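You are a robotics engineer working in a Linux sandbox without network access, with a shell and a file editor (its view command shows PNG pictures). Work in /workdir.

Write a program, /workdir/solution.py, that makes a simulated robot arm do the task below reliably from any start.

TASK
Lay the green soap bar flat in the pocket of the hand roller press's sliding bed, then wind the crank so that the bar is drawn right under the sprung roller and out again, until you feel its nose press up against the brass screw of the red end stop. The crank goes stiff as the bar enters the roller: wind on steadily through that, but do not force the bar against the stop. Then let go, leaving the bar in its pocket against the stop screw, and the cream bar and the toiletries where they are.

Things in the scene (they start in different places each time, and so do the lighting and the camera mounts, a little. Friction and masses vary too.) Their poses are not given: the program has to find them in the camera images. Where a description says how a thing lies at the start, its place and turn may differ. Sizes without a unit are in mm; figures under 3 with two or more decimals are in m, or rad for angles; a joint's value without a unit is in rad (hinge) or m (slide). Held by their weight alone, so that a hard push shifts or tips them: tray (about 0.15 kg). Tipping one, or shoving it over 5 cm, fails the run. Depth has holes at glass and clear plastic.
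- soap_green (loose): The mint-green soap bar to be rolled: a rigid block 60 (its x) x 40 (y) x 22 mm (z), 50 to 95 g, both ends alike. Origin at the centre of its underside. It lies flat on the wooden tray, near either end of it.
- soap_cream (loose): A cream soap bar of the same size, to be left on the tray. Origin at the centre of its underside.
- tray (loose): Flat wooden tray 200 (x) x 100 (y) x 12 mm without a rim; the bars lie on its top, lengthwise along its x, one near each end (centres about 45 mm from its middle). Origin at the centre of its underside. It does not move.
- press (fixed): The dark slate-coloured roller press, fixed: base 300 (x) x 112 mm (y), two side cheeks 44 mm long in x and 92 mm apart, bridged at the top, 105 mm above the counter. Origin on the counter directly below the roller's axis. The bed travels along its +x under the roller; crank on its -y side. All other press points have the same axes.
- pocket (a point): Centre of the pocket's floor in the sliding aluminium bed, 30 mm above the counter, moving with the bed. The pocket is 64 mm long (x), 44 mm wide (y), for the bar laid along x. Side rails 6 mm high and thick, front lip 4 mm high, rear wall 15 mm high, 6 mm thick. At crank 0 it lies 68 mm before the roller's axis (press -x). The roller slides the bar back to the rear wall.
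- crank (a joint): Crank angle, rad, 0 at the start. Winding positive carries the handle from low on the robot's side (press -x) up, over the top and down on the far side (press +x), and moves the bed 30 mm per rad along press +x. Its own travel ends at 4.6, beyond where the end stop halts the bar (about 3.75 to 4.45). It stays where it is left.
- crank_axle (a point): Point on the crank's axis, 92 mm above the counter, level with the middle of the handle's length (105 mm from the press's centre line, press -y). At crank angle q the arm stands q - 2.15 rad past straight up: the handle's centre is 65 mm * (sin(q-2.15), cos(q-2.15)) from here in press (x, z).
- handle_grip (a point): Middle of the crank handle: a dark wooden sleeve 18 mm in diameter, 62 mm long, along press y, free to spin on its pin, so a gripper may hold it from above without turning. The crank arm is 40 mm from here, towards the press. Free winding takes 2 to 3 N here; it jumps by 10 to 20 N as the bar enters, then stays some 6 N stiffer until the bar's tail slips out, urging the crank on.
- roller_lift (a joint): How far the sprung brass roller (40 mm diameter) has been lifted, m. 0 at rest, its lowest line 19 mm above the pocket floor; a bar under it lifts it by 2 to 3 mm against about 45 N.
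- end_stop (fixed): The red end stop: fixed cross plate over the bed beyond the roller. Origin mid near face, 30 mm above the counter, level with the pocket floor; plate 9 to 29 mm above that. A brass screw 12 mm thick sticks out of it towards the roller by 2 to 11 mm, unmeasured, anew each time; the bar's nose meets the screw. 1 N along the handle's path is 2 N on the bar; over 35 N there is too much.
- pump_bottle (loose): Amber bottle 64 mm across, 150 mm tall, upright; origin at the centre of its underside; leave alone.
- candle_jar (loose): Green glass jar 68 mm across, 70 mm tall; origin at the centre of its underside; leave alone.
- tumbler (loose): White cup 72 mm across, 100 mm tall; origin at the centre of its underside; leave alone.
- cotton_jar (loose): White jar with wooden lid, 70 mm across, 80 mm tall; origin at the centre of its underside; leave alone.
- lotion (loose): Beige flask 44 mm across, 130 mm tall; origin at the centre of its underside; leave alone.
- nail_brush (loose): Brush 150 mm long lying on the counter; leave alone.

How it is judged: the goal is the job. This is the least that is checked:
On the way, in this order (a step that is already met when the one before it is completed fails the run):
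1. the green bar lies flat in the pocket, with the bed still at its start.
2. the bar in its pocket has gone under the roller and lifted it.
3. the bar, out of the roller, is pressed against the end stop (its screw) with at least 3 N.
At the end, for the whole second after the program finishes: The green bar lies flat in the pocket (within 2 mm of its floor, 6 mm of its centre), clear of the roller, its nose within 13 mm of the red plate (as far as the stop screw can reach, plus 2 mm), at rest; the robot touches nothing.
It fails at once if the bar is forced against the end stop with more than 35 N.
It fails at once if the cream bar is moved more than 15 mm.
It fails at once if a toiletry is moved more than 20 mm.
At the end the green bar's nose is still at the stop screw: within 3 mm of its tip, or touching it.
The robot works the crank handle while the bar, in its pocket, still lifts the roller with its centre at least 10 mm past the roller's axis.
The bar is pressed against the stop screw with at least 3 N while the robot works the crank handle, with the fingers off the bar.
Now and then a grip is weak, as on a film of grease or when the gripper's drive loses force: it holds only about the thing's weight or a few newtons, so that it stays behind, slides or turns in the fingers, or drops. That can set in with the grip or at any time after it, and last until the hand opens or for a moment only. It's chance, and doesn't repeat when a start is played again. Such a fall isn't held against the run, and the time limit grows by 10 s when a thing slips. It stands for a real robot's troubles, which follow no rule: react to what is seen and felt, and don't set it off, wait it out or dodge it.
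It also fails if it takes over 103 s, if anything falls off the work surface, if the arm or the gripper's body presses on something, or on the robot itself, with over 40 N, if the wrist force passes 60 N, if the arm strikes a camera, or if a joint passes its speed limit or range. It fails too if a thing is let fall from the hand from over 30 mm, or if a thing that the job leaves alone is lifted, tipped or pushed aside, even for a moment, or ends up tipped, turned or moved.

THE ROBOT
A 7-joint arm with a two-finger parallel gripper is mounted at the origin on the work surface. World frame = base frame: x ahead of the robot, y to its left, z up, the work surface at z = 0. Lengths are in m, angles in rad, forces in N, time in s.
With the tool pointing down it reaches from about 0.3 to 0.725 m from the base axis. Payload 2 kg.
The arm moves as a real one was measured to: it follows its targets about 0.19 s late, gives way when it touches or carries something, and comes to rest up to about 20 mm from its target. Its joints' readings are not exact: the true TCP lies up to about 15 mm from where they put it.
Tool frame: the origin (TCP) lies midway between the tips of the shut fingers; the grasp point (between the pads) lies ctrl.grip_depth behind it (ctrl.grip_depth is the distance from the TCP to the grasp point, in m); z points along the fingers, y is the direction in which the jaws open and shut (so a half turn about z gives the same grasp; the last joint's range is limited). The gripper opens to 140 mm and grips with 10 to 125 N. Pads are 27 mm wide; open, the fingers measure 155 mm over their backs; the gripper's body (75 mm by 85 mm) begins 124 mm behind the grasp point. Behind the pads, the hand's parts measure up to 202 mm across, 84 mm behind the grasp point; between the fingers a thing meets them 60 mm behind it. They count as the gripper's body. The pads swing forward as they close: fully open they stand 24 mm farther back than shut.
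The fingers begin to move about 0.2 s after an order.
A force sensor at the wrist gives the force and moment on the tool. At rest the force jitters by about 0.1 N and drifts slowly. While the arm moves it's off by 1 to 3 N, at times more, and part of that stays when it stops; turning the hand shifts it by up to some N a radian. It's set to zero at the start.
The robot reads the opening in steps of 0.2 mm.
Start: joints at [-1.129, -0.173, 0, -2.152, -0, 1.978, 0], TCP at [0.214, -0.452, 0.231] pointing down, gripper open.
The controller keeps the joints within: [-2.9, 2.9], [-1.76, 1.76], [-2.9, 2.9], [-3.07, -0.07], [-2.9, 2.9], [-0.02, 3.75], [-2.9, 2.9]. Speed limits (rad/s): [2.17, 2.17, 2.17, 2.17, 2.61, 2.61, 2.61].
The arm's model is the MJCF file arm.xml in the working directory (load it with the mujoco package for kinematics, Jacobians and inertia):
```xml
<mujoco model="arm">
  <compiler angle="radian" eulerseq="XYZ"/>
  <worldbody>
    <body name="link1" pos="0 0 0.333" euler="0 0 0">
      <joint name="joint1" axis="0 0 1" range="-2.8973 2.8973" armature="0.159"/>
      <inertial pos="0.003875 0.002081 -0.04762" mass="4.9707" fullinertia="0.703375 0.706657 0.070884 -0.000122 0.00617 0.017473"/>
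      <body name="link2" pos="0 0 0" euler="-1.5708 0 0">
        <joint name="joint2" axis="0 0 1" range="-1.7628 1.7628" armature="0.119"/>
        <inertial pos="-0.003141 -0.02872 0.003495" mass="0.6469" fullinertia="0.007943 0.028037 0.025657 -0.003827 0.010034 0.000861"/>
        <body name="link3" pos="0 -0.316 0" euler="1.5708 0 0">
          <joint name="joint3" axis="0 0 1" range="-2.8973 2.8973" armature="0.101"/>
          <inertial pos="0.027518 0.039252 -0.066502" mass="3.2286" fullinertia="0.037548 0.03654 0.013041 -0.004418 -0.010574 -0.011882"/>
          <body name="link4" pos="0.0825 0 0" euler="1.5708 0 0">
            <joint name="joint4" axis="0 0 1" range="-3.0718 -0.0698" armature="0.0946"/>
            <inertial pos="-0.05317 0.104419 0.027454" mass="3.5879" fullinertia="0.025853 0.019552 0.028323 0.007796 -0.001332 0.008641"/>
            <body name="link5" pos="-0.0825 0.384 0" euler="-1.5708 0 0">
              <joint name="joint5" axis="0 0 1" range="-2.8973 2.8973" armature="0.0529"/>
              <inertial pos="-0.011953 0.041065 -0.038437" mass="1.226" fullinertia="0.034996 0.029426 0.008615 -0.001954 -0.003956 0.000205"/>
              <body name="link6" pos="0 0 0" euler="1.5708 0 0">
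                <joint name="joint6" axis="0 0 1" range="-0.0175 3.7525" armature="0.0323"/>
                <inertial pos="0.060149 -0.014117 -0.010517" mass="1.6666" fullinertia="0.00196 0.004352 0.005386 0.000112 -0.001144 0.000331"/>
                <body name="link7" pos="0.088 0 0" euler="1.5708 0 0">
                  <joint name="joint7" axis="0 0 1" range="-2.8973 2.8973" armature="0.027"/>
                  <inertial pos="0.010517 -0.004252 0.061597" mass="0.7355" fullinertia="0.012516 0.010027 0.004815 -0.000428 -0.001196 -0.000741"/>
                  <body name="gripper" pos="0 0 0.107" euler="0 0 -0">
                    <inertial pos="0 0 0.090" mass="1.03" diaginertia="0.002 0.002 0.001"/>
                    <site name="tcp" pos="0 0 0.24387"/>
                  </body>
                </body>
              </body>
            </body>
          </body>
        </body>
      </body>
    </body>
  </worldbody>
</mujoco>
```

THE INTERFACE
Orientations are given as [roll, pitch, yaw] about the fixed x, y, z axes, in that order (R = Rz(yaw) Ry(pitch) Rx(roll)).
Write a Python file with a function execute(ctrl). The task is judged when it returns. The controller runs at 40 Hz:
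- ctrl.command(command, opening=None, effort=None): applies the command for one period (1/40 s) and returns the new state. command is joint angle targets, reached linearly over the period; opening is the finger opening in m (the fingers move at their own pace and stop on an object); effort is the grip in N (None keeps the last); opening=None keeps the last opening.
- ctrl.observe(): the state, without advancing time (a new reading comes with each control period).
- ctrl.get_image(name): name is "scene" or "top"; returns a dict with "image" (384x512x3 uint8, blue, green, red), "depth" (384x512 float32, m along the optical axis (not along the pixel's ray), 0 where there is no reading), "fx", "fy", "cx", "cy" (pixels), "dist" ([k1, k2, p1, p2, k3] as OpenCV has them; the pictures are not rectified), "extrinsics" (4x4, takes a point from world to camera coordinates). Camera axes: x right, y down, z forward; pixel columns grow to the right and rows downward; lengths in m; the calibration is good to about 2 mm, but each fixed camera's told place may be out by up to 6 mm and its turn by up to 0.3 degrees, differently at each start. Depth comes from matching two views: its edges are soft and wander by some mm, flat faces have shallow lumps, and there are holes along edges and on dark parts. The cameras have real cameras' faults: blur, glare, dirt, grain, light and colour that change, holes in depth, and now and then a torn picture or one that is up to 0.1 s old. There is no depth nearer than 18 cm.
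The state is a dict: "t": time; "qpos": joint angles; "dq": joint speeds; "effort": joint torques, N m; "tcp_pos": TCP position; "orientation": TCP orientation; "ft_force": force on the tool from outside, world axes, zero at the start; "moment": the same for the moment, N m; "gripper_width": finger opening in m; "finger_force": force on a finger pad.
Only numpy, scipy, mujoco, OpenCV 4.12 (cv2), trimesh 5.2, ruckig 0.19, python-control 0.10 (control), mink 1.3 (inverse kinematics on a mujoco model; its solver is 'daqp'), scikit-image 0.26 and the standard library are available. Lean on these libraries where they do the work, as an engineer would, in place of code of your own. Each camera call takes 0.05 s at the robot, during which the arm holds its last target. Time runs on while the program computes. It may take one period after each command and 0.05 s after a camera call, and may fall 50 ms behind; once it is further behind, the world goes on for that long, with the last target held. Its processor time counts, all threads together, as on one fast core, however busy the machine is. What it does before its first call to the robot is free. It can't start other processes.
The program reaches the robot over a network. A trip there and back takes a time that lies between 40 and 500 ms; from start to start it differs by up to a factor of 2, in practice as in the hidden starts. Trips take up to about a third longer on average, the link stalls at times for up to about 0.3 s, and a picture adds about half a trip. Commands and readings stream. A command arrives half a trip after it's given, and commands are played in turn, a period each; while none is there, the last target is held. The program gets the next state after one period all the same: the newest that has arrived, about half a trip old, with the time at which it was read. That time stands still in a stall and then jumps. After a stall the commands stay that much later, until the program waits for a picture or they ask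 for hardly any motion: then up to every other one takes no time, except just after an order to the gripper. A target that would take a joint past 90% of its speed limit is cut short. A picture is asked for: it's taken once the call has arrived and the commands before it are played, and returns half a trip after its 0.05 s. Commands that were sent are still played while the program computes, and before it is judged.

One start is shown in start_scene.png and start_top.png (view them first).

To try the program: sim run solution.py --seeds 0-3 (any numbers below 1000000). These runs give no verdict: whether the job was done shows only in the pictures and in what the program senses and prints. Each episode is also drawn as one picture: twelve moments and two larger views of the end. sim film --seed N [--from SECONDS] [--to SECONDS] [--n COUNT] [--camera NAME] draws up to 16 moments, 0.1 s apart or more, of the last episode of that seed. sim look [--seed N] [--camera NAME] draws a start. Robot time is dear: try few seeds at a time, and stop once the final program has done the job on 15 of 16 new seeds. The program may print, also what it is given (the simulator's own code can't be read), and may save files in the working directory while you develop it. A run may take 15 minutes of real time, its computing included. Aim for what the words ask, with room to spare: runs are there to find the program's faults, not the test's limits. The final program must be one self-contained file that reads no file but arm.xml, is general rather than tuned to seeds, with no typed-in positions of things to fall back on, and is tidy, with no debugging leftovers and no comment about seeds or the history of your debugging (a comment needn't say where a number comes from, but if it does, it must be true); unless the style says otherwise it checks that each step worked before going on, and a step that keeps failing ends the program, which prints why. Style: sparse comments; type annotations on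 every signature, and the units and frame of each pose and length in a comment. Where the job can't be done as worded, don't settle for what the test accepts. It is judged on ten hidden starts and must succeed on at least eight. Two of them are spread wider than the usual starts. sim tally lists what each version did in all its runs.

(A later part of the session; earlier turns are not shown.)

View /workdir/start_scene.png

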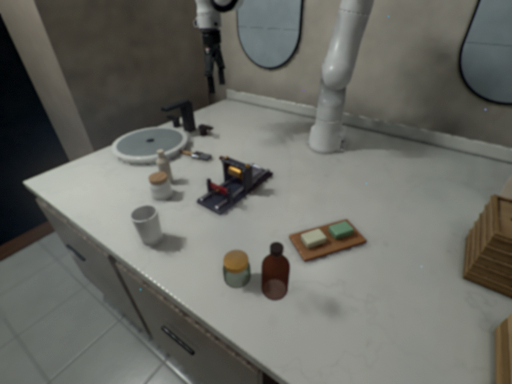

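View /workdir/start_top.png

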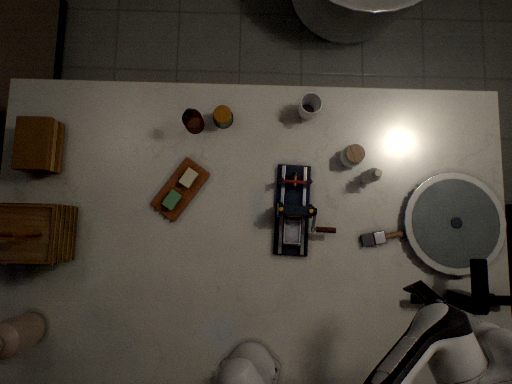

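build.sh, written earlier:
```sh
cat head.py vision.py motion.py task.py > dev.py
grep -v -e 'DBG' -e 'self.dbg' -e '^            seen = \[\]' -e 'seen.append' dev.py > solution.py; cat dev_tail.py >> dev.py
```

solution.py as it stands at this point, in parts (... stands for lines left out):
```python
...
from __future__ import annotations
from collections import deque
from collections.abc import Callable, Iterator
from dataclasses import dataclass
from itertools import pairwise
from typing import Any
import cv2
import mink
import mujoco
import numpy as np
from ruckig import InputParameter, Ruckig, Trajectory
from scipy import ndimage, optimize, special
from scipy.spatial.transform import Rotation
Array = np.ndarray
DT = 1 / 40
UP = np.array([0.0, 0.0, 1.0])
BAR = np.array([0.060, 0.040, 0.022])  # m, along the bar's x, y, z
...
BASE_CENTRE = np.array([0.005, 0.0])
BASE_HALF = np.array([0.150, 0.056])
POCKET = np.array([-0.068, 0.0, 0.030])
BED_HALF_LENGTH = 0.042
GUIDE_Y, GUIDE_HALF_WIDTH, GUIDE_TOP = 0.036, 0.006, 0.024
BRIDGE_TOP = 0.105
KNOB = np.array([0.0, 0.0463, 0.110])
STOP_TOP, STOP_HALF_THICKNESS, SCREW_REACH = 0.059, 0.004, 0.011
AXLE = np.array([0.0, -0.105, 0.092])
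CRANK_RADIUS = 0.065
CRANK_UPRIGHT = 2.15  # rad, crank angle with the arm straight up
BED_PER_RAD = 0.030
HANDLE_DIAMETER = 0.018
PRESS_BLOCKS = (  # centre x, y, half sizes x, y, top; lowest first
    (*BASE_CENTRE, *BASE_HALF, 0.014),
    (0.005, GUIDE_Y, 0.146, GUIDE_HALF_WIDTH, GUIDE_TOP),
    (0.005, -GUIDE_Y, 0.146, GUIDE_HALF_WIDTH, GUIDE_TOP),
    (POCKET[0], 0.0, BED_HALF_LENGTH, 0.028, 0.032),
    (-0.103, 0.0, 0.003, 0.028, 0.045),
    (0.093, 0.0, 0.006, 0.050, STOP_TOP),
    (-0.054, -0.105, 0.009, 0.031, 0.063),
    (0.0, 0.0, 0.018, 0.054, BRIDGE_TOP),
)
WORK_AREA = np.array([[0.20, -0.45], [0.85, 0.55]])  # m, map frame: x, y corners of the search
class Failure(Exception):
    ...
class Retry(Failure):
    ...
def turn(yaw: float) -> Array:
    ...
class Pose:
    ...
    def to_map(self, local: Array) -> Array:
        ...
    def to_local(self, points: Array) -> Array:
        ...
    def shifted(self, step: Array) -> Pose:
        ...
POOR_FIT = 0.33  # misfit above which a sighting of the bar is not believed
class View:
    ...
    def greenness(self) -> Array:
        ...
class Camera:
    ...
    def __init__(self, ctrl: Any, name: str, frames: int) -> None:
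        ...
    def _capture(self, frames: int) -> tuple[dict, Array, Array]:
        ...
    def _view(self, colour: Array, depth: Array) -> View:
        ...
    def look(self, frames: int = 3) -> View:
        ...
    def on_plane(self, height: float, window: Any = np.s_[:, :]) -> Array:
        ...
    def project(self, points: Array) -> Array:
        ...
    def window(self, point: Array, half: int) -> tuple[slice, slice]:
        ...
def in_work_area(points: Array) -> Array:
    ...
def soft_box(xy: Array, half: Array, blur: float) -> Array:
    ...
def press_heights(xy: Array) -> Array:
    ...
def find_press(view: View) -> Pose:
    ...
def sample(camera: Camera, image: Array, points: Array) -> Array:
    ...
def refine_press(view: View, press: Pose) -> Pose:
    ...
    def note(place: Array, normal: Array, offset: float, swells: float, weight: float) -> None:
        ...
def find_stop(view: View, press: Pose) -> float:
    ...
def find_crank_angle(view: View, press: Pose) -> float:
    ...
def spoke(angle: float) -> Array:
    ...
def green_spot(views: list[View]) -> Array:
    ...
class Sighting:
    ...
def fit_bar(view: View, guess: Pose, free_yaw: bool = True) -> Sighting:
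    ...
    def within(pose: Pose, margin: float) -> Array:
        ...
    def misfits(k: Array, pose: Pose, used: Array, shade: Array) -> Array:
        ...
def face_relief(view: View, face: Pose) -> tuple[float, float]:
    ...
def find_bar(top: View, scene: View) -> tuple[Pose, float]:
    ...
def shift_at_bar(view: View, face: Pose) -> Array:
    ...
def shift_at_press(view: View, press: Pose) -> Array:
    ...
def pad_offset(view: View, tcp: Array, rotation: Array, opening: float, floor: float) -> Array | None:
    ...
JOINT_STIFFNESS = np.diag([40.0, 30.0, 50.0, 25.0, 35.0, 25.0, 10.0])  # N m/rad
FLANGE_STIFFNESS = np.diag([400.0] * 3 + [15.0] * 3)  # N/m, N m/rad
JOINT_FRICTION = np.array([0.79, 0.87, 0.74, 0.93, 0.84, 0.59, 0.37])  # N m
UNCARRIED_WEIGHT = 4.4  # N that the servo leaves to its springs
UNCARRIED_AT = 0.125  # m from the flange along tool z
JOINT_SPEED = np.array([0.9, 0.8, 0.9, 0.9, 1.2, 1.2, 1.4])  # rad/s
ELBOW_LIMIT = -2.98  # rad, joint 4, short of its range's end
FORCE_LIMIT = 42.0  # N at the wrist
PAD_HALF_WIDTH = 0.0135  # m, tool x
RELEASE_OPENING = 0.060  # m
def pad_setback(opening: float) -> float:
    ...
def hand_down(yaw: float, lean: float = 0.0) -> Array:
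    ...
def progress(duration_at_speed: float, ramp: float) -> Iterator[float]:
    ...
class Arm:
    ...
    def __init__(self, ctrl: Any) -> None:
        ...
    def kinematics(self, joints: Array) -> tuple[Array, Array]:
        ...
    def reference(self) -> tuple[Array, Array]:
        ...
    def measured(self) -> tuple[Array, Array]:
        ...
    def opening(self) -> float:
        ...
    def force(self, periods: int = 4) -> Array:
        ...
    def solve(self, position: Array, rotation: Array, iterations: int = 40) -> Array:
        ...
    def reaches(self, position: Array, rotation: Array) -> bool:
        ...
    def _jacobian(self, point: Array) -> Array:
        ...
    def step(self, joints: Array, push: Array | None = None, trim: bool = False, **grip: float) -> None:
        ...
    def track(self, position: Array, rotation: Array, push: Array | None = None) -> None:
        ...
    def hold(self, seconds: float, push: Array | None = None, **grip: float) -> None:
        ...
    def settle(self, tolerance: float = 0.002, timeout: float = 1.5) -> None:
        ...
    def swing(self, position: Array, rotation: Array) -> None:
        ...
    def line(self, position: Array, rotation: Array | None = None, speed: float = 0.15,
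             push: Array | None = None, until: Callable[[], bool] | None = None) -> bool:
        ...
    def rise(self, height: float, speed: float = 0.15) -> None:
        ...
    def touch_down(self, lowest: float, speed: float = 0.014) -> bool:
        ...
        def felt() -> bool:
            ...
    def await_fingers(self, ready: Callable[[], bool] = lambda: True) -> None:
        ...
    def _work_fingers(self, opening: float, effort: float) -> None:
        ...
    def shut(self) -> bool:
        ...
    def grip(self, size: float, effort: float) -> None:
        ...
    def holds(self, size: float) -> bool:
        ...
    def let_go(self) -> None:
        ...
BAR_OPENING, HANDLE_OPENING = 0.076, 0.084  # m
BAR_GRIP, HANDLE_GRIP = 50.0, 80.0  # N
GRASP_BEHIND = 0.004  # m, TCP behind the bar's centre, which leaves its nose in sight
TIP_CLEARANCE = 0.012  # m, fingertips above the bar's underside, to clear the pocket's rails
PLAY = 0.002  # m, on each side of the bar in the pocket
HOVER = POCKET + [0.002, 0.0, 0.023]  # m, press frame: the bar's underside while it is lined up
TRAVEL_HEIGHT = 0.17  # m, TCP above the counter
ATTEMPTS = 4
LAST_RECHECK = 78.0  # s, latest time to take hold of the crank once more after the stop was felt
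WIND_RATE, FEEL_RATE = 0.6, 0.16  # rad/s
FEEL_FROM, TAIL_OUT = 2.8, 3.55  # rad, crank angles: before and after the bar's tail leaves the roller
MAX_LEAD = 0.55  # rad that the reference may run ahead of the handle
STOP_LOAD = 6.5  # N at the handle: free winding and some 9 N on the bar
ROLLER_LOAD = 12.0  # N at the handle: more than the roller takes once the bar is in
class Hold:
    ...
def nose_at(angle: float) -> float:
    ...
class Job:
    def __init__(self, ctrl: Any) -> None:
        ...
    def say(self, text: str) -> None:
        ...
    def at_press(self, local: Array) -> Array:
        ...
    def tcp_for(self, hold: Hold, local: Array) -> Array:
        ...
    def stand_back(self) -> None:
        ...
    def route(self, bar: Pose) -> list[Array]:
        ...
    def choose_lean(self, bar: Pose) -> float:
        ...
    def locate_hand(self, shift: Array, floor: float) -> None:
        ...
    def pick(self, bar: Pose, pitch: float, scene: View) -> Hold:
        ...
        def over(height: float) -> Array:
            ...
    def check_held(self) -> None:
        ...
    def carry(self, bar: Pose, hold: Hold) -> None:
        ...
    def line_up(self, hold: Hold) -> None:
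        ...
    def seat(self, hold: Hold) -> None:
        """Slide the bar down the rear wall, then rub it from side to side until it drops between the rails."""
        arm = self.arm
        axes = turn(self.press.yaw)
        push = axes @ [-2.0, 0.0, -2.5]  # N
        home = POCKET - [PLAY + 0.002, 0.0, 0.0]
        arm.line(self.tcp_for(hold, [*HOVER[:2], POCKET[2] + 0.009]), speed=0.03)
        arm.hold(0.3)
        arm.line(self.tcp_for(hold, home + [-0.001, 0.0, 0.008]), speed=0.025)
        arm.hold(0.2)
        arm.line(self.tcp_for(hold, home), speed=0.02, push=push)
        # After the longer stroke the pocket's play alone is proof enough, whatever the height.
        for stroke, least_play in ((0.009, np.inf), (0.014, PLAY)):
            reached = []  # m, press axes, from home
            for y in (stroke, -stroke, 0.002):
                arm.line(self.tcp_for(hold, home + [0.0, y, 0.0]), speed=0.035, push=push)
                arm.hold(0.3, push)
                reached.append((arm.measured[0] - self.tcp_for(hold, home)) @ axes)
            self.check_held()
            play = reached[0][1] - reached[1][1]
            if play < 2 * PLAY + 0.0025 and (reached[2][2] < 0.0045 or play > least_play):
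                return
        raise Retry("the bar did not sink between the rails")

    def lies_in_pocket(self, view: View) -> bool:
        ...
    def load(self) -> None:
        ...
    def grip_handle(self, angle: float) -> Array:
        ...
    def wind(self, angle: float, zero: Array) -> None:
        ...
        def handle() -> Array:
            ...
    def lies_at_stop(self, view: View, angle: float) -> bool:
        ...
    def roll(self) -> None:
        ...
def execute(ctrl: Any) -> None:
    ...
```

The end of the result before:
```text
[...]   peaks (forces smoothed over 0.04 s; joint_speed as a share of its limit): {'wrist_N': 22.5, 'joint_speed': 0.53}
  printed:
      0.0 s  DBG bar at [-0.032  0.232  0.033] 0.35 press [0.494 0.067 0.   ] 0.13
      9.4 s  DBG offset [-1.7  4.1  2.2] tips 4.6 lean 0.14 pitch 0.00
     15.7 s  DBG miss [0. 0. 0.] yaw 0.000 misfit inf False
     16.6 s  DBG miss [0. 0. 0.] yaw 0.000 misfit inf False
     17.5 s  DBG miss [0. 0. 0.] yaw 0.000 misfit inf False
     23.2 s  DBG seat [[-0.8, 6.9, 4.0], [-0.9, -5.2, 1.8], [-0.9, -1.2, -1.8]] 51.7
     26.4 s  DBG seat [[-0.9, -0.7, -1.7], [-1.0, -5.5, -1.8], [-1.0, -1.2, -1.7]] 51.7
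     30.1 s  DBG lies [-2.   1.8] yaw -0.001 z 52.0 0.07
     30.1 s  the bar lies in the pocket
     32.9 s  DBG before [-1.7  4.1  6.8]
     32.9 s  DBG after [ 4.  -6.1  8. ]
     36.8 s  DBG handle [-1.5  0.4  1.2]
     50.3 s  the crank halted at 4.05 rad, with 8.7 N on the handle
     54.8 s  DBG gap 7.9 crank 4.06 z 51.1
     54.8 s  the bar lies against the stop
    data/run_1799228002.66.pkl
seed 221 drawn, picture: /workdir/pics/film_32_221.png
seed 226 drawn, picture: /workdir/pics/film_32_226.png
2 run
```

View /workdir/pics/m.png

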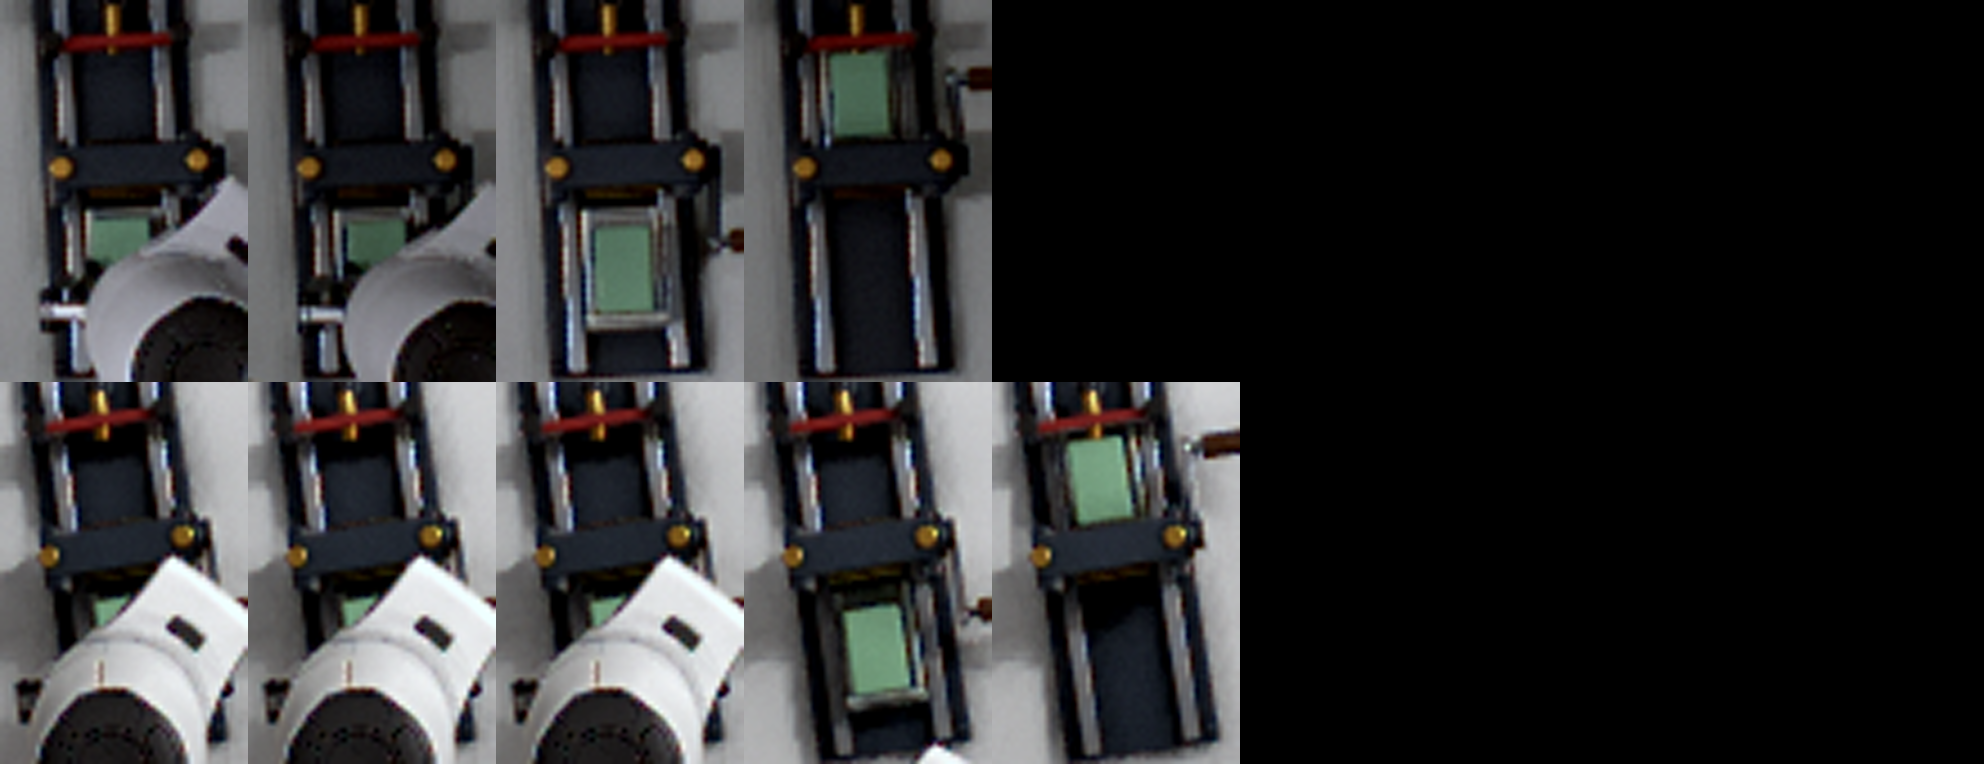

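```bash
cd /workdir; sed -i 's/speed=0.035, push=push/speed=0.03, push=push/' task.py; sh build.sh; cat solution.py; sim tally | tail -22 | cut -c1-220
```

```text
"""Lay the green soap bar in the roller press and wind it through to the end stop.

Lengths are in m, angles in rad, forces in N, times in s. Frames:
  arm   - the base frame as the joint readings give it;
  map   - the base frame as the top camera sees it, levelled on the counter;
  press - origin on the counter below the roller's axis, x along the bed's travel, z up;
  tool  - origin at the TCP, z along the fingers, y across the jaws.
"""
from __future__ import annotations

from collections import deque
from collections.abc import Callable, Iterator
from dataclasses import dataclass
from itertools import pairwise
from typing import Any

import cv2
import mink
import mujoco
import numpy as np
from ruckig import InputParameter, Ruckig, Trajectory
from scipy import ndimage, optimize, special
from scipy.spatial.transform import Rotation

Array = np.ndarray

DT = 1 / 40
UP = np.array([0.0, 0.0, 1.0])

BAR = np.array([0.060, 0.040, 0.022])  # m, along the bar's x, y, z

# Press geometry, m, press frame.
BASE_CENTRE = np.array([0.005, 0.0])
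BASE_HALF = np.array([0.150, 0.056])
POCKET = np.array([-0.068, 0.0, 0.030])
BED_HALF_LENGTH = 0.042
GUIDE_Y, GUIDE_HALF_WIDTH, GUIDE_TOP = 0.036, 0.006, 0.024
BRIDGE_TOP = 0.105
KNOB = np.array([0.0, 0.0463, 0.110])
STOP_TOP, STOP_HALF_THICKNESS, SCREW_REACH = 0.059, 0.004, 0.011
AXLE = np.array([0.0, -0.105, 0.092])
CRANK_RADIUS = 0.065
CRANK_UPRIGHT = 2.15  # rad, crank angle with the arm straight up
BED_PER_RAD = 0.030
HANDLE_DIAMETER = 0.018
PRESS_BLOCKS = (  # centre x, y, half sizes x, y, top; lowest first
    (*BASE_CENTRE, *BASE_HALF, 0.014),
    (0.005, GUIDE_Y, 0.146, GUIDE_HALF_WIDTH, GUIDE_TOP),
    (0.005, -GUIDE_Y, 0.146, GUIDE_HALF_WIDTH, GUIDE_TOP),
    (POCKET[0], 0.0, BED_HALF_LENGTH, 0.028, 0.032),
    (-0.103, 0.0, 0.003, 0.028, 0.045),
    (0.093, 0.0, 0.006, 0.050, STOP_TOP),
    (-0.054, -0.105, 0.009, 0.031, 0.063),
    (0.0, 0.0, 0.018, 0.054, BRIDGE_TOP),
)
WORK_AREA = np.array([[0.20, -0.45], [0.85, 0.55]])  # m, map frame: x, y corners of the search


class Failure(Exception):
    """A step that cannot be completed."""


class Retry(Failure):
    """A step that went wrong but may be tried again."""


def turn(yaw: float) -> Array:
    return Rotation.from_euler("z", yaw).as_matrix()


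@dataclass
class Pose:
    """A level frame: its origin (m) and yaw (rad) in the map frame."""

    origin: Array
    yaw: float

    def to_map(self, local: Array) -> Array:
        return np.asarray(local) @ turn(self.yaw).T + self.origin

    def to_local(self, points: Array) -> Array:
        return (points - self.origin) @ turn(self.yaw)

    def shifted(self, step: Array) -> Pose:
        """Moved by step = (x, y in m along its own axes, yaw in rad)."""
        return Pose(self.to_map([step[0], step[1], 0.0]), self.yaw + step[2])


# ---------------------------------------------------------------- seeing

POOR_FIT = 0.33  # misfit above which a sighting of the bar is not believed


@dataclass
class View:
    """What one camera saw, per pixel."""

    camera: Camera
    colour: Array  # blue, green, red, balanced on the counter
    points: Array  # m, this camera's levelled base frame; NaN without depth

    @property
    def greenness(self) -> Array:
        blue, green, red = np.moveaxis(cv2.blur(self.colour, (3, 3)), -1, 0)
        return np.minimum(green - red, 2 * (green - blue)) / (green + 15.0)


class Camera:
    """A fixed camera, levelled and white-balanced on the counter at its first look."""

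    def __init__(self, ctrl: Any, name: str, frames: int) -> None:
        self.ctrl, self.name = ctrl, name
        shot, colour, depth = self._capture(frames)
        self.matrix = np.array([[shot["fx"], 0, shot["cx"]], [0, shot["fy"], shot["cy"]], [0, 0, 1]])
        self.dist = np.asarray(shot["dist"], float)
        self.extrinsics = np.asarray(shot["extrinsics"], float)
        pose = np.linalg.inv(self.extrinsics)
        self.centre = pose[:3, 3]  # m, base frame
        pixels = np.indices(depth.shape)[::-1].reshape(2, -1).T.astype(np.float32)
        plane = cv2.undistortPoints(pixels[:, None], self.matrix, self.dist).reshape(*depth.shape, 2)
        self.rays = np.dstack([plane, np.ones(depth.shape)]) @ pose[:3, :3].T

        points = self.centre + self.rays * depth[..., None]
        counter = in_work_area(points) & (np.abs(points[..., 2]) < 0.025)
        if counter.sum() < 5000:
            raise Failure(f"the {name} camera does not see the counter")
        sample = points[counter][::5]
        design = np.c_[sample[:, :2], np.ones(len(sample))]
        slope = optimize.least_squares(lambda k: design @ k - sample[:, 2], [0, 0, np.median(sample[:, 2])],
                                       loss="cauchy", f_scale=0.002).x
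        level = np.clip(self.on_plane(0.0)[..., :2], *WORK_AREA) @ slope[:2] + slope[2]
        self.depth_scale = self.centre[2] / (self.centre[2] - level)
        white = colour[counter]
        white = np.median(white[white.max(1) <= np.percentile(white.max(1), 30)], axis=0)
        self.gains = white.mean() / white
        self.first = self._view(colour, depth)

    def _capture(self, frames: int) -> tuple[dict, Array, Array]:
        shots = [self.ctrl.get_image(self.name) for _ in range(frames)]
        colour = np.median([shot["image"] for shot in shots], axis=0)
        depths = np.sort([np.where(shot["depth"] > 0, shot["depth"], np.nan) for shot in shots], axis=0)
        count = np.isfinite(depths).sum(axis=0)
        middle = np.take_along_axis(depths, np.stack([np.maximum(count - 1, 0) // 2, count // 2]), axis=0)
        return shots[0], colour, middle.mean(axis=0)

    def _view(self, colour: Array, depth: Array) -> View:
        return View(self, colour * self.gains, self.centre + self.rays * (depth * self.depth_scale)[..., None])

    def look(self, frames: int = 3) -> View:
        return self._view(*self._capture(frames)[1:])

    def on_plane(self, height: float, window: Any = np.s_[:, :]) -> Array:
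        """Where the pixels' rays meet the level plane at that height (m, base frame)."""
        rays = self.rays[window]
        return self.centre + rays * ((height - self.centre[2]) / np.minimum(rays[..., 2:], -1e-3))

    def project(self, points: Array) -> Array:
        """Pixel columns and rows of points (m, base frame)."""
        local = points.reshape(-1, 3) @ self.extrinsics[:3, :3].T + self.extrinsics[:3, 3]
        pixels = cv2.projectPoints(local, np.zeros(3), np.zeros(3), self.matrix, self.dist)[0]
        return pixels.reshape(*points.shape[:-1], 2)

    def window(self, point: Array, half: int) -> tuple[slice, slice]:
        column, row = np.maximum(np.round(self.project(point)).astype(int), half)
        return np.s_[row - half:row + half + 1, column - half:column + half + 1]


def in_work_area(points: Array) -> Array:
    return np.all((points[..., :2] > WORK_AREA[0]) & (points[..., :2] < WORK_AREA[1]), axis=-1)


def soft_box(xy: Array, half: Array, blur: float) -> Array:
    """A centred rectangle with blurred edges: 1 inside, 0 outside (all in m)."""
    return (special.ndtr((half - xy) / blur) - special.ndtr((-half - xy) / blur)).prod(axis=-1)


def press_heights(xy: Array) -> Array:
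    """The press's height (m) at places in the press frame, blurred as in the depth picture."""
    height = np.zeros(xy.shape[:-1])
    for x, y, half_x, half_y, top in PRESS_BLOCKS:
        height += (top - height) * soft_box(xy - [x, y], np.array([half_x, half_y]), 0.004)
    return height


def find_press(view: View) -> Pose:
    """Match the press's relief in the top view, then refine it in colour."""
    cell = 0.005
    grid = np.stack(np.meshgrid(*map(np.arange, *WORK_AREA, (cell, cell)), indexing="ij"), axis=-1)
    pixels = view.camera.project(np.dstack([grid, np.full(grid.shape[:2], 0.03)])).astype(np.float32)
    holes = np.isnan(view.points[..., 2])
    nearest = ndimage.distance_transform_edt(holes, return_distances=False, return_indices=True)
    relief = cv2.remap(view.points[(*nearest, 2)].astype(np.float32), pixels, None, cv2.INTER_LINEAR)
    relief = np.sqrt(np.clip(relief, 0.003, 0.11))
    half = 34
    patch = cell * (np.moveaxis(np.indices((2 * half + 1,) * 2), 0, -1) - half)
    matches = []
    for yaw in np.radians(np.arange(-60, 61, 5)):
        local = patch @ turn(yaw)[:2, :2]
        model = np.sqrt(np.maximum(press_heights(local), 0.003)).astype(np.float32)
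        mask = np.all(np.abs(local - BASE_CENTRE) < BASE_HALF + 0.015, axis=-1).astype(np.float32)
        misfit = cv2.matchTemplate(relief, model, cv2.TM_SQDIFF, mask=mask) / mask.sum()
        i, j = np.unravel_index(misfit.argmin(), misfit.shape)
        matches.append((misfit[i, j], yaw, *grid[i + half, j + half]))
    _, yaw, x, y = min(matches)
    rough = Pose(np.array([x, y, 0.0]), yaw)

    local = rough.to_local(view.points)
    points = view.points[np.all(np.abs(local[..., :2] - BASE_CENTRE) < BASE_HALF + 0.015, axis=-1)]
    fit = optimize.least_squares(
        lambda step: press_heights(rough.shifted(step).to_local(points)[:, :2]) - points[:, 2],
        np.zeros(3), loss="soft_l1", f_scale=0.003, x_scale=[0.001, 0.001, 0.01], ftol=1e-4)
    if np.median(np.abs(fit.fun)) > 0.005:
        raise Failure("the press was not found")
    return refine_press(view, refine_press(view, rough.shifted(fit.x)))


def sample(camera: Camera, image: Array, points: Array) -> Array:
    """The image's values where it shows these points (m, map frame)."""
    pixels = camera.project(points)
    return ndimage.map_coordinates(image, [pixels[..., 1], pixels[..., 0]], order=1)


def refine_press(view: View, press: Pose) -> Pose:
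    """Fit the edges of the bright guides and bed, and the brass knobs; washed-out ones are left out."""
    edges = [((x, y + side * GUIDE_HALF_WIDTH, GUIDE_TOP), (0, -side, 0))
             for x in (-0.132, -0.120, 0.040, 0.055, 0.070, 0.125, 0.140)
             for y in (-GUIDE_Y, GUIDE_Y) for side in (-1, 1)]
    edges += [(POCKET + [end * BED_HALF_LENGTH, y, 0], (-end, 0, 0))
              for end in (-1, 1) for y in (-0.018, -0.006, 0.006, 0.018)]
    grey = view.colour.mean(axis=-1)
    steps = np.linspace(-0.006, 0.006, 25)
    rows, offsets = [], []

    def note(place: Array, normal: Array, offset: float, swells: float, weight: float) -> None:
        rows.append(weight * np.array([*normal[:2], np.cross(place, normal)[2], swells]))
        offsets.append(weight * offset)

    for place, normal in np.array(edges):
        strip = place + steps[:, None, None] * normal + steps[::4, None] * np.cross(UP, normal)
        profile = sample(view.camera, grey, press.to_map(strip)).mean(axis=1)
        rise = np.diff(profile)
        if profile[-1] - profile[0] > max(20, 0.5 * np.ptp(profile)):
            offset = np.average((steps[1:] + steps[:-1]) / 2, weights=np.maximum(rise - 0.4 * rise.max(), 0))
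            note(place, normal, offset, 1.0, 1.0)
    patch = 2 * np.stack(np.meshgrid(steps, steps, [0.0]), axis=-1).reshape(-1, 3)
    for place in (KNOB, KNOB * [1, -1, 1]):
        brass = sample(view.camera, view.colour[..., 2] - view.colour[..., 0], press.to_map(place + patch))
        brass -= np.median(brass)
        if brass.max() > 25:
            centre = np.average(patch, axis=0, weights=np.maximum(brass - 0.3 * brass.max(), 0))
            for normal in np.eye(3)[:2]:
                note(place, normal, centre @ normal, 0.0, 1.5)
    prior = np.diag([0.3, 0.3, 0.03, 0.3])  # on x, y, yaw and the bright parts' swelling
    design, target = np.vstack([*rows, prior]), np.r_[offsets, np.zeros(4)]
    fit = optimize.least_squares(lambda k: design @ k - target, np.zeros(4), loss="soft_l1", f_scale=0.0006)
    return press.shifted(fit.x[:3])


def find_stop(view: View, press: Pose) -> float:
    """The red plate's near face (m, press x): by colour or, under glare, by height."""
    xs, ys = np.arange(0.070, 0.120, 0.0005), np.r_[-0.032:-0.014:0.002, 0.016:0.034:0.002]
    places = press.to_map(np.stack(np.meshgrid(xs, ys, [STOP_TOP]), axis=-1)[:, :, 0])
    profile = sample(view.camera, view.colour[..., 2] - view.colour[..., 1], places).mean(axis=0)
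    if np.ptp(profile) < 20:
        profile = sample(view.camera, np.nan_to_num(view.points[..., 2], nan=0.03), places).mean(axis=0)
    weights = np.maximum(profile - (profile.max() + np.median(profile)) / 2, 1e-9)
    return float(np.average(xs, weights=weights)) - STOP_HALF_THICKNESS


def find_crank_angle(view: View, press: Pose) -> float:
    """The crank angle (rad) at which the handle explains most of the top view's depth."""
    local = press.to_local(view.points) - AXLE
    local = local[(np.abs(local[..., 1]) < 0.025) & (np.abs(local[..., 0]) < 0.09) & (local[..., 2] > -0.07)]
    angles = np.arange(0.0, 4.6, 0.02)
    crowns = CRANK_RADIUS * np.array([spoke(angle) for angle in angles]) + 0.004 * UP
    misses = (local[None] - crowns[:, None])[..., ::2] / [0.006, 0.008]
    support = np.exp(-0.5 * (misses ** 2).sum(axis=-1)).sum(axis=1)
    if support.max() < 8:
        raise Failure("the crank handle is not in sight")
    return float(angles[support.argmax()])


def spoke(angle: float) -> Array:
    """Unit vector from the axle to the handle at a crank angle (rad), press frame."""
    return np.array([np.sin(angle - CRANK_UPRIGHT), 0.0, np.cos(angle - CRANK_UPRIGHT)])


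def green_spot(views: list[View]) -> Array:
    """Where the views together show most green at a bar's height (m, base frame)."""
    points, votes = [], []
    for view in views:
        greenness, height = view.greenness, view.points[..., 2]
        green = (greenness > 0.08) & (height > 0.012) & (height < 0.10) & in_work_area(view.points)
        green = ndimage.binary_opening(green, np.ones((3, 3)))
        points.append(view.points[green])
        votes.append(greenness[green])
    points, votes = np.vstack(points), np.concatenate(votes)
    if len(points) < 30:
        raise Retry("the green bar is not in sight")
    tally, xs, ys = np.histogram2d(*points[:, :2].T, bins=(130, 200), range=WORK_AREA.T, weights=votes)
    i, j = np.unravel_index(ndimage.gaussian_filter(tally, 3).argmax(), tally.shape)
    near = points[np.linalg.norm(points[:, :2] - [xs[i], ys[j]], axis=1) < 0.045]
    return np.r_[near[:, :2].mean(axis=0), np.percentile(near[:, 2], 65)]


@dataclass
class Sighting:
    """The bar as the top camera shows it."""

    top: Pose  # centre of its upper face, map frame
    misfit: float  # unexplained part of the picture, as a share of the bar's contrast
    in_colour: bool


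def fit_bar(view: View, guess: Pose, free_yaw: bool = True) -> Sighting:
    """Fit the bar's outline, by colour or, under glare, by height; guess is its upper face."""
    window = view.camera.window(guess.origin, 20)
    upper = view.camera.on_plane(guess.origin[2], window)
    lower = view.camera.on_plane(guess.origin[2] - BAR[2], window)
    relief = view.points[window][..., 2] - guess.origin[2]
    colour = view.colour[window]
< truncated lines 322-710 >
...n, rotation = arm.reference
        bearing = np.arctan2(position[1], position[0])
        arm.swing(turn(bearing) @ [0.30, 0.0, 0.26], hand_down(np.arctan2(rotation[1, 0], rotation[0, 0])))
        arm.hold(0.2)

    # ------------------------------------------------------------ loading the bar

    def route(self, bar: Pose) -> list[Array]:
        """Press points (m) for the bar's underside, low where the way is free so that a slip does no harm."""
        x, y, _ = self.press.to_local(bar.origin)
        low, high = HOVER[2] + 0.004, BRIDGE_TOP + 0.03
        if x > -0.055 and y > 0.11:
            way = [[x, y, low], [HOVER[0] - 0.012, 0.11, low]]
        elif x > -0.055 or y < -0.03:
            way = [[x, y, high], [*HOVER[:2], high]]
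        else:
            way = [[x, y, low]]
        return [*np.array(way), HOVER]

    def choose_lean(self, bar: Pose) -> float:
        """The most the hand can lean back (rad) all along the route, to show the bar to the top camera."""
        route = self.route(bar)
        places = [(route[0], bar.yaw)]
        places += [(point, self.press.yaw) for leg in pairwise(route) for point in np.linspace(*leg, 4)[1:]]
        for lean in np.linspace(0.4, 0.0, 11):
            if all(self.arm.reaches(self.press.to_map(point + [-0.012, 0.0, 0.018]), hand_down(yaw, lean))
                   for point, yaw in places):
                return float(lean)
        raise Failure("the bar or the pocket is out of reach")

    def locate_hand(self, shift: Array, floor: float) -> None:
        """Update the arm's offset from the fingers as the scene camera sees them above floor (m).

        shift (m) is that camera's frame less the map frame near the hand.
        """
        for _ in range(2):
            seen = pad_offset(self.scene.look(2), *self.arm.measured, self.arm.opening, floor)
            if seen is not None:
                self.offset = shift - seen
                return
        self.say("the fingers were not seen; going on by touch")

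    def pick(self, bar: Pose, pitch: float, scene: View) -> Hold:
        """Grip the bar, whose upper face is at bar and pitched nose up by pitch (rad)."""
        arm = self.arm
        lean = self.choose_lean(bar)
        level_rotation = hand_down(self.press.yaw, lean - max(pitch, 0.0))
        lean += min(pitch, 0.0)
        on_press = np.all(np.abs(self.press.to_local(bar.origin)[:2] - BASE_CENTRE) < BASE_HALF + 0.02)
        shut_drop = PAD_HALF_WIDTH * abs(np.sin(lean))  # m, the pads' lowest corners below the TCP
        open_drop = shut_drop - pad_setback(BAR_OPENING) * np.cos(lean)
        underside = bar.origin - BAR[2] * UP

        def over(height: float) -> Array:
            """TCP (m, arm frame) at height (m) above the bar's underside."""
            return bar.to_map([-GRASP_BEHIND, 0.0, height - BAR[2]]) + self.offset

        arm.hold(DT, opening=BAR_OPENING, effort=BAR_GRIP)
        arm.swing(over(TRAVEL_HEIGHT - underside[2]), hand_down(bar.yaw, lean))
        if not on_press:
            arm.line(over(0.072), speed=0.2)
            arm.settle(0.004)
            self.locate_hand(shift_at_bar(scene, bar), bar.origin[2] + 0.015)
        arm.line(over(0.040), speed=0.15)
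        arm.line(over(open_drop + (0.026 if on_press else 0.012)), speed=0.05)
        arm.hold(0.35)
        felt = arm.touch_down(over(TIP_CLEARANCE + shut_drop if on_press else open_drop - 0.02)[2])
        tips = arm.measured[0][2] - over(open_drop)[2] if felt else 0.0  # m above the bar's underside
        if tips > 0.017:
            raise Retry("a finger landed on something beside the bar")
        if not on_press and tips < 0.009:
            if not felt:
                raise Retry("no surface was felt beside the bar")
            self.offset[2] += tips
            tips = 0.0
        arm.line(over(max(TIP_CLEARANCE, tips + 0.003) + shut_drop), speed=0.04)
        arm.settle(0.002, timeout=0.9)
        arm.grip(BAR[1], BAR_GRIP)
        tcp, rotation = arm.measured
        return Hold((underside + self.offset - tcp) @ rotation * [1, 0, 1], level_rotation)

    def check_held(self) -> None:
        arm = self.arm
        if not arm.holds(BAR[1]):
            arm.await_fingers()
            if not arm.shut:  # still caught in the fingers: set it down before they open
                arm.touch_down(self.offset[2] + 0.01, speed=0.025)
            raise Retry("the bar slipped in the fingers")

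    def carry(self, bar: Pose, hold: Hold) -> None:
        arm = self.arm
        start, *way = self.route(bar)
        arm.rise(self.tcp_for(hold, start)[2], speed=0.08)
        for point in way:
            self.check_held()
            arm.line(self.tcp_for(hold, point), hold.rotation, speed=0.18, until=lambda: not arm.holds(BAR[1]))
        self.check_held()

    def line_up(self, hold: Hold) -> None:
        """Steer the held bar over the pocket by the top camera."""
        arm = self.arm
        for _ in range(3):
            arm.settle(0.001)
            view = self.top.look(3)
            self.check_held()
            tcp, rotation = arm.measured
            expected = tcp + rotation @ hold.underside - self.offset + BAR[2] * UP
            sighting = fit_bar(view, Pose(expected, self.press.yaw), free_yaw=False)
            miss = np.nan_to_num(np.r_[sighting.top.origin[:2], face_relief(view, sighting.top)[0]] - expected)
            if sighting.misfit > POOR_FIT:
                continue
            # The jaws centre the bar, so a miss across them is the arm's; any other is put down to the grip.
            in_tool = miss @ rotation
            self.offset -= in_tool[1] * rotation[:, 1]
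            hold.underside += in_tool * [1, 0, 1]
            arm.line(self.tcp_for(hold, HOVER), hold.rotation, speed=0.06)
            if np.abs(miss).max() < 0.0025:
                return

    def seat(self, hold: Hold) -> None:
        """Slide the bar down the rear wall, then rub it from side to side until it drops between the rails."""
        arm = self.arm
        axes = turn(self.press.yaw)
        push = axes @ [-2.0, 0.0, -2.5]  # N
        home = POCKET - [PLAY + 0.002, 0.0, 0.0]
        arm.line(self.tcp_for(hold, [*HOVER[:2], POCKET[2] + 0.009]), speed=0.03)
        arm.hold(0.3)
        arm.line(self.tcp_for(hold, home + [-0.001, 0.0, 0.008]), speed=0.025)
        arm.hold(0.2)
        arm.line(self.tcp_for(hold, home), speed=0.02, push=push)
        # After the longer stroke the pocket's play alone is proof enough, whatever the height.
        for stroke, least_play in ((0.009, np.inf), (0.014, PLAY)):
            reached = []  # m, press axes, from home
            for y in (stroke, -stroke, 0.002):
                arm.line(self.tcp_for(hold, home + [0.0, y, 0.0]), speed=0.03, push=push)
                arm.hold(0.3, push)
                reached.append((arm.measured[0] - self.tcp_for(hold, home)) @ axes)
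            self.check_held()
            play = reached[0][1] - reached[1][1]
            if play < 2 * PLAY + 0.0025 and (reached[2][2] < 0.0045 or play > least_play):
                return
        raise Retry("the bar did not sink between the rails")

    def lies_in_pocket(self, view: View) -> bool:
        sighting = fit_bar(view, Pose(self.press.to_map(POCKET + BAR[2] * UP), self.press.yaw))
        miss = self.press.to_local(sighting.top.origin) - POCKET
        height = face_relief(view, sighting.top)[0]
        slack = 0.002 if sighting.in_colour else 0.004
        return bool(sighting.misfit < POOR_FIT and abs(height - POCKET[2] - BAR[2]) < 0.004
                    and -PLAY - 0.004 - slack < miss[0] < PLAY + slack and abs(miss[1]) < PLAY + slack)

    def load(self) -> None:
        top, scene = self.top.first, self.scene.first
        for _ in range(ATTEMPTS):
            try:
                bar, pitch = find_bar(top, scene)
                hold = self.pick(bar, pitch, scene)
                self.carry(bar, hold)
                self.line_up(hold)
                self.seat(hold)
                seated = True
            except Retry as trouble:
                self.say(str(trouble))
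                seated = False
            self.arm.let_go()
            self.stand_back()
            top = self.top.look()
            if seated:
                if self.lies_in_pocket(top):
                    self.say("the bar lies in the pocket")
                    return
                self.say("the bar is not seen flat in the pocket")
            scene = self.scene.look(2)
        raise Failure("the bar could not be laid in the pocket")

    # ------------------------------------------------------------ winding

    def grip_handle(self, angle: float) -> Array:
        """Grip the handle at a crank angle (rad); returns the wrist's force (N) just before."""
        arm = self.arm
        goal = AXLE + CRANK_RADIUS * spoke(angle) - [0.0, 0.003, self.grip_depth + 0.002]  # m, press frame
        height = max(goal[2] + 0.07, TRAVEL_HEIGHT - 0.02)
        arm.hold(DT, opening=HANDLE_OPENING)
        arm.swing(self.at_press([*goal[:2], height]), hand_down(self.press.yaw - np.pi / 2))
        arm.settle(0.005)
        self.locate_hand(shift_at_press(self.scene.first, self.press), height - 0.03)
        tcp = self.at_press(goal)
        arm.line(tcp + 0.042 * UP, speed=0.2)
        arm.hold(0.3)
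        unloaded = arm.force(8)[2]
        if arm.line(tcp, speed=0.06, until=lambda: arm.force()[2] - unloaded > 6):
            raise Retry("a finger landed on the crank")
        arm.settle(0.003)
        arm.hold(0.2)
        zero = arm.force(8)
        arm.grip(HANDLE_DIAMETER, HANDLE_GRIP)
        return zero

    def wind(self, angle: float, zero: Array) -> None:
        """Turn the held crank from angle (rad) until the stop is felt; zero (N) is the unloaded wrist force."""
        arm = self.arm
        axes = turn(self.press.yaw)
        rotation = arm.reference[1]

        def handle() -> Array:
            """The grasp point (m), arm frame turned to the press's axes."""
            tcp, facing = arm.measured
            return (tcp - self.grip_depth * facing[:, 2]) @ axes

        axle = handle() - CRANK_RADIUS * spoke(angle)
        aim, rate, push = angle, 0.0, 0.0
        while True:
            reach = handle() - axle
            turned = np.arctan2(reach @ spoke(angle + np.pi / 2), reach @ spoke(angle))
            angle += turned
            # The crank guides the soft arm along its true circle, which corrects the axle's place.
            axle += 2 * max(turned, 0.0) * (reach @ spoke(angle) - CRANK_RADIUS) * spoke(angle)
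            tangent = axes @ spoke(angle + np.pi / 2)
            load = (zero - arm.force()) @ tangent

            if not arm.holds(HANDLE_DIAMETER) or nose_at(angle) > self.stop_face + 0.009:
                raise Retry("the handle slipped in the fingers")
            if angle > FEEL_FROM and load > (STOP_LOAD if angle > TAIL_OUT else ROLLER_LOAD):
                break
            stiff = aim - angle > MAX_LEAD
            push = max(push + DT * (15.0 if stiff and angle < FEEL_FROM else -15.0), 0.0)
            if push > 24 or aim - angle > 2 * MAX_LEAD:
                raise Retry("the crank is jammed")
            wanted = 0.05 if stiff else WIND_RATE if angle < FEEL_FROM else FEEL_RATE
            rate += np.clip(wanted - rate, -3 * DT, 1.5 * DT)
            aim += rate * DT
            tcp = axes @ (axle + CRANK_RADIUS * spoke(aim)) + self.grip_depth * rotation[:, 2]
            arm.track(tcp, rotation, push * tangent)

        arm.hold(0.6)
        load = (zero - arm.force(8)) @ tangent
        held_back = (axle + CRANK_RADIUS * spoke(aim) - handle()) @ spoke(angle + np.pi / 2)
        if load < STOP_LOAD - 1.0 or held_back < 0.007:
            raise Retry("the crank gave way again")
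        self.say(f"the crank halted at {angle:.2f} rad, with {load:.1f} N on the handle")

    def lies_at_stop(self, view: View, angle: float) -> bool:
        """Whether the crank's angle (rad) puts the nose within the screw's reach, and the bar is there."""
        face = Pose(self.press.to_map([nose_at(angle) - BAR[0] / 2, 0.0, POCKET[2] + BAR[2]]), self.press.yaw)
        gap = self.stop_face - nose_at(angle)
        return bool(gap < SCREW_REACH + 0.004 and abs(face_relief(view, face)[0] - face.origin[2]) < 0.007)

    def roll(self) -> None:
        angle = 0.0
        for _ in range(ATTEMPTS):
            try:
                self.wind(angle, self.grip_handle(angle))
                halted = True
            except Retry as trouble:
                self.say(str(trouble))
                halted = False
            self.arm.let_go()
            self.stand_back()
            view = self.top.look()
            angle = find_crank_angle(view, self.press)
            if halted:
                if self.lies_at_stop(view, angle):
                    self.say("the bar lies against the stop")
                    return
                self.say("the bar is not seen at the stop")
                if self.arm.state["t"] > LAST_RECHECK:
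                    break
        raise Failure("the bar could not be wound to the stop")


def execute(ctrl: Any) -> None:
    try:
        job = Job(ctrl)
        job.load()
        job.roll()
    except Failure as failure:
        print(f"gave up: {failure}")
versions 1-3: 5 runs
version 4, dev.py: 1 runs, on seeds 1; peak wrist force 22 N, highest fall 0 mm, largest shift of a thing to be left alone 2 mm
version 5, dev.py: 4 runs, on seeds 0,11,13-14; peak wrist force 23 N, highest fall 0 mm, largest shift of a thing to be left alone 3 mm
version 6, dev.py: 3 runs, on seeds 11,16,20; peak wrist force 22 N, highest fall 1 mm, largest shift of a thing to be left alone 3 mm
version 7, dev.py: 5 runs, on seeds 16,100-103; peak wrist force 22 N, highest fall 1 mm, largest shift of a thing to be left alone 4 mm
version 8, f1.py: 1 runs, on seeds 104; peak wrist force 21 N, highest fall 40 mm, largest shift of a thing to be left alone 3 mm
version 9, f2.py: 1 runs, on seeds 105; peak wrist force 22 N, highest fall 5 mm, largest shift of a thing to be left alone 3 mm
version 10, f1.py: 3 runs, on seeds 105-107; peak wrist force 61 N, highest fall 45 mm, largest shift of a thing to be left alone 30 mm
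version 11, f1.py: 1 runs, on seeds 106; peak wrist force 23 N, highest fall 20 mm, largest shift of a thing to be left alone 6 mm
version 12, dev.py: 4 runs, on seeds 211,226,229,239; peak wrist force 22 N, highest fall 0 mm, largest shift of a thing to be left alone 4 mm
version 13, dev.py: 1 runs, on seeds 103; peak wrist force 22 N, highest fall 0 mm, largest shift of a thing to be left alone 1 mm
version 14, f1.py: 1 runs, on seeds 221; peak wrist force 18 N, highest fall 0 mm, largest shift of a thing to be left alone 2 mm
version 15, f1.py: 2 runs, on seeds 221,226; peak wrist force 22 N, highest fall 0 mm, largest shift of a thing to be left alone 2 mm
The program as it stands hasn't run.
```

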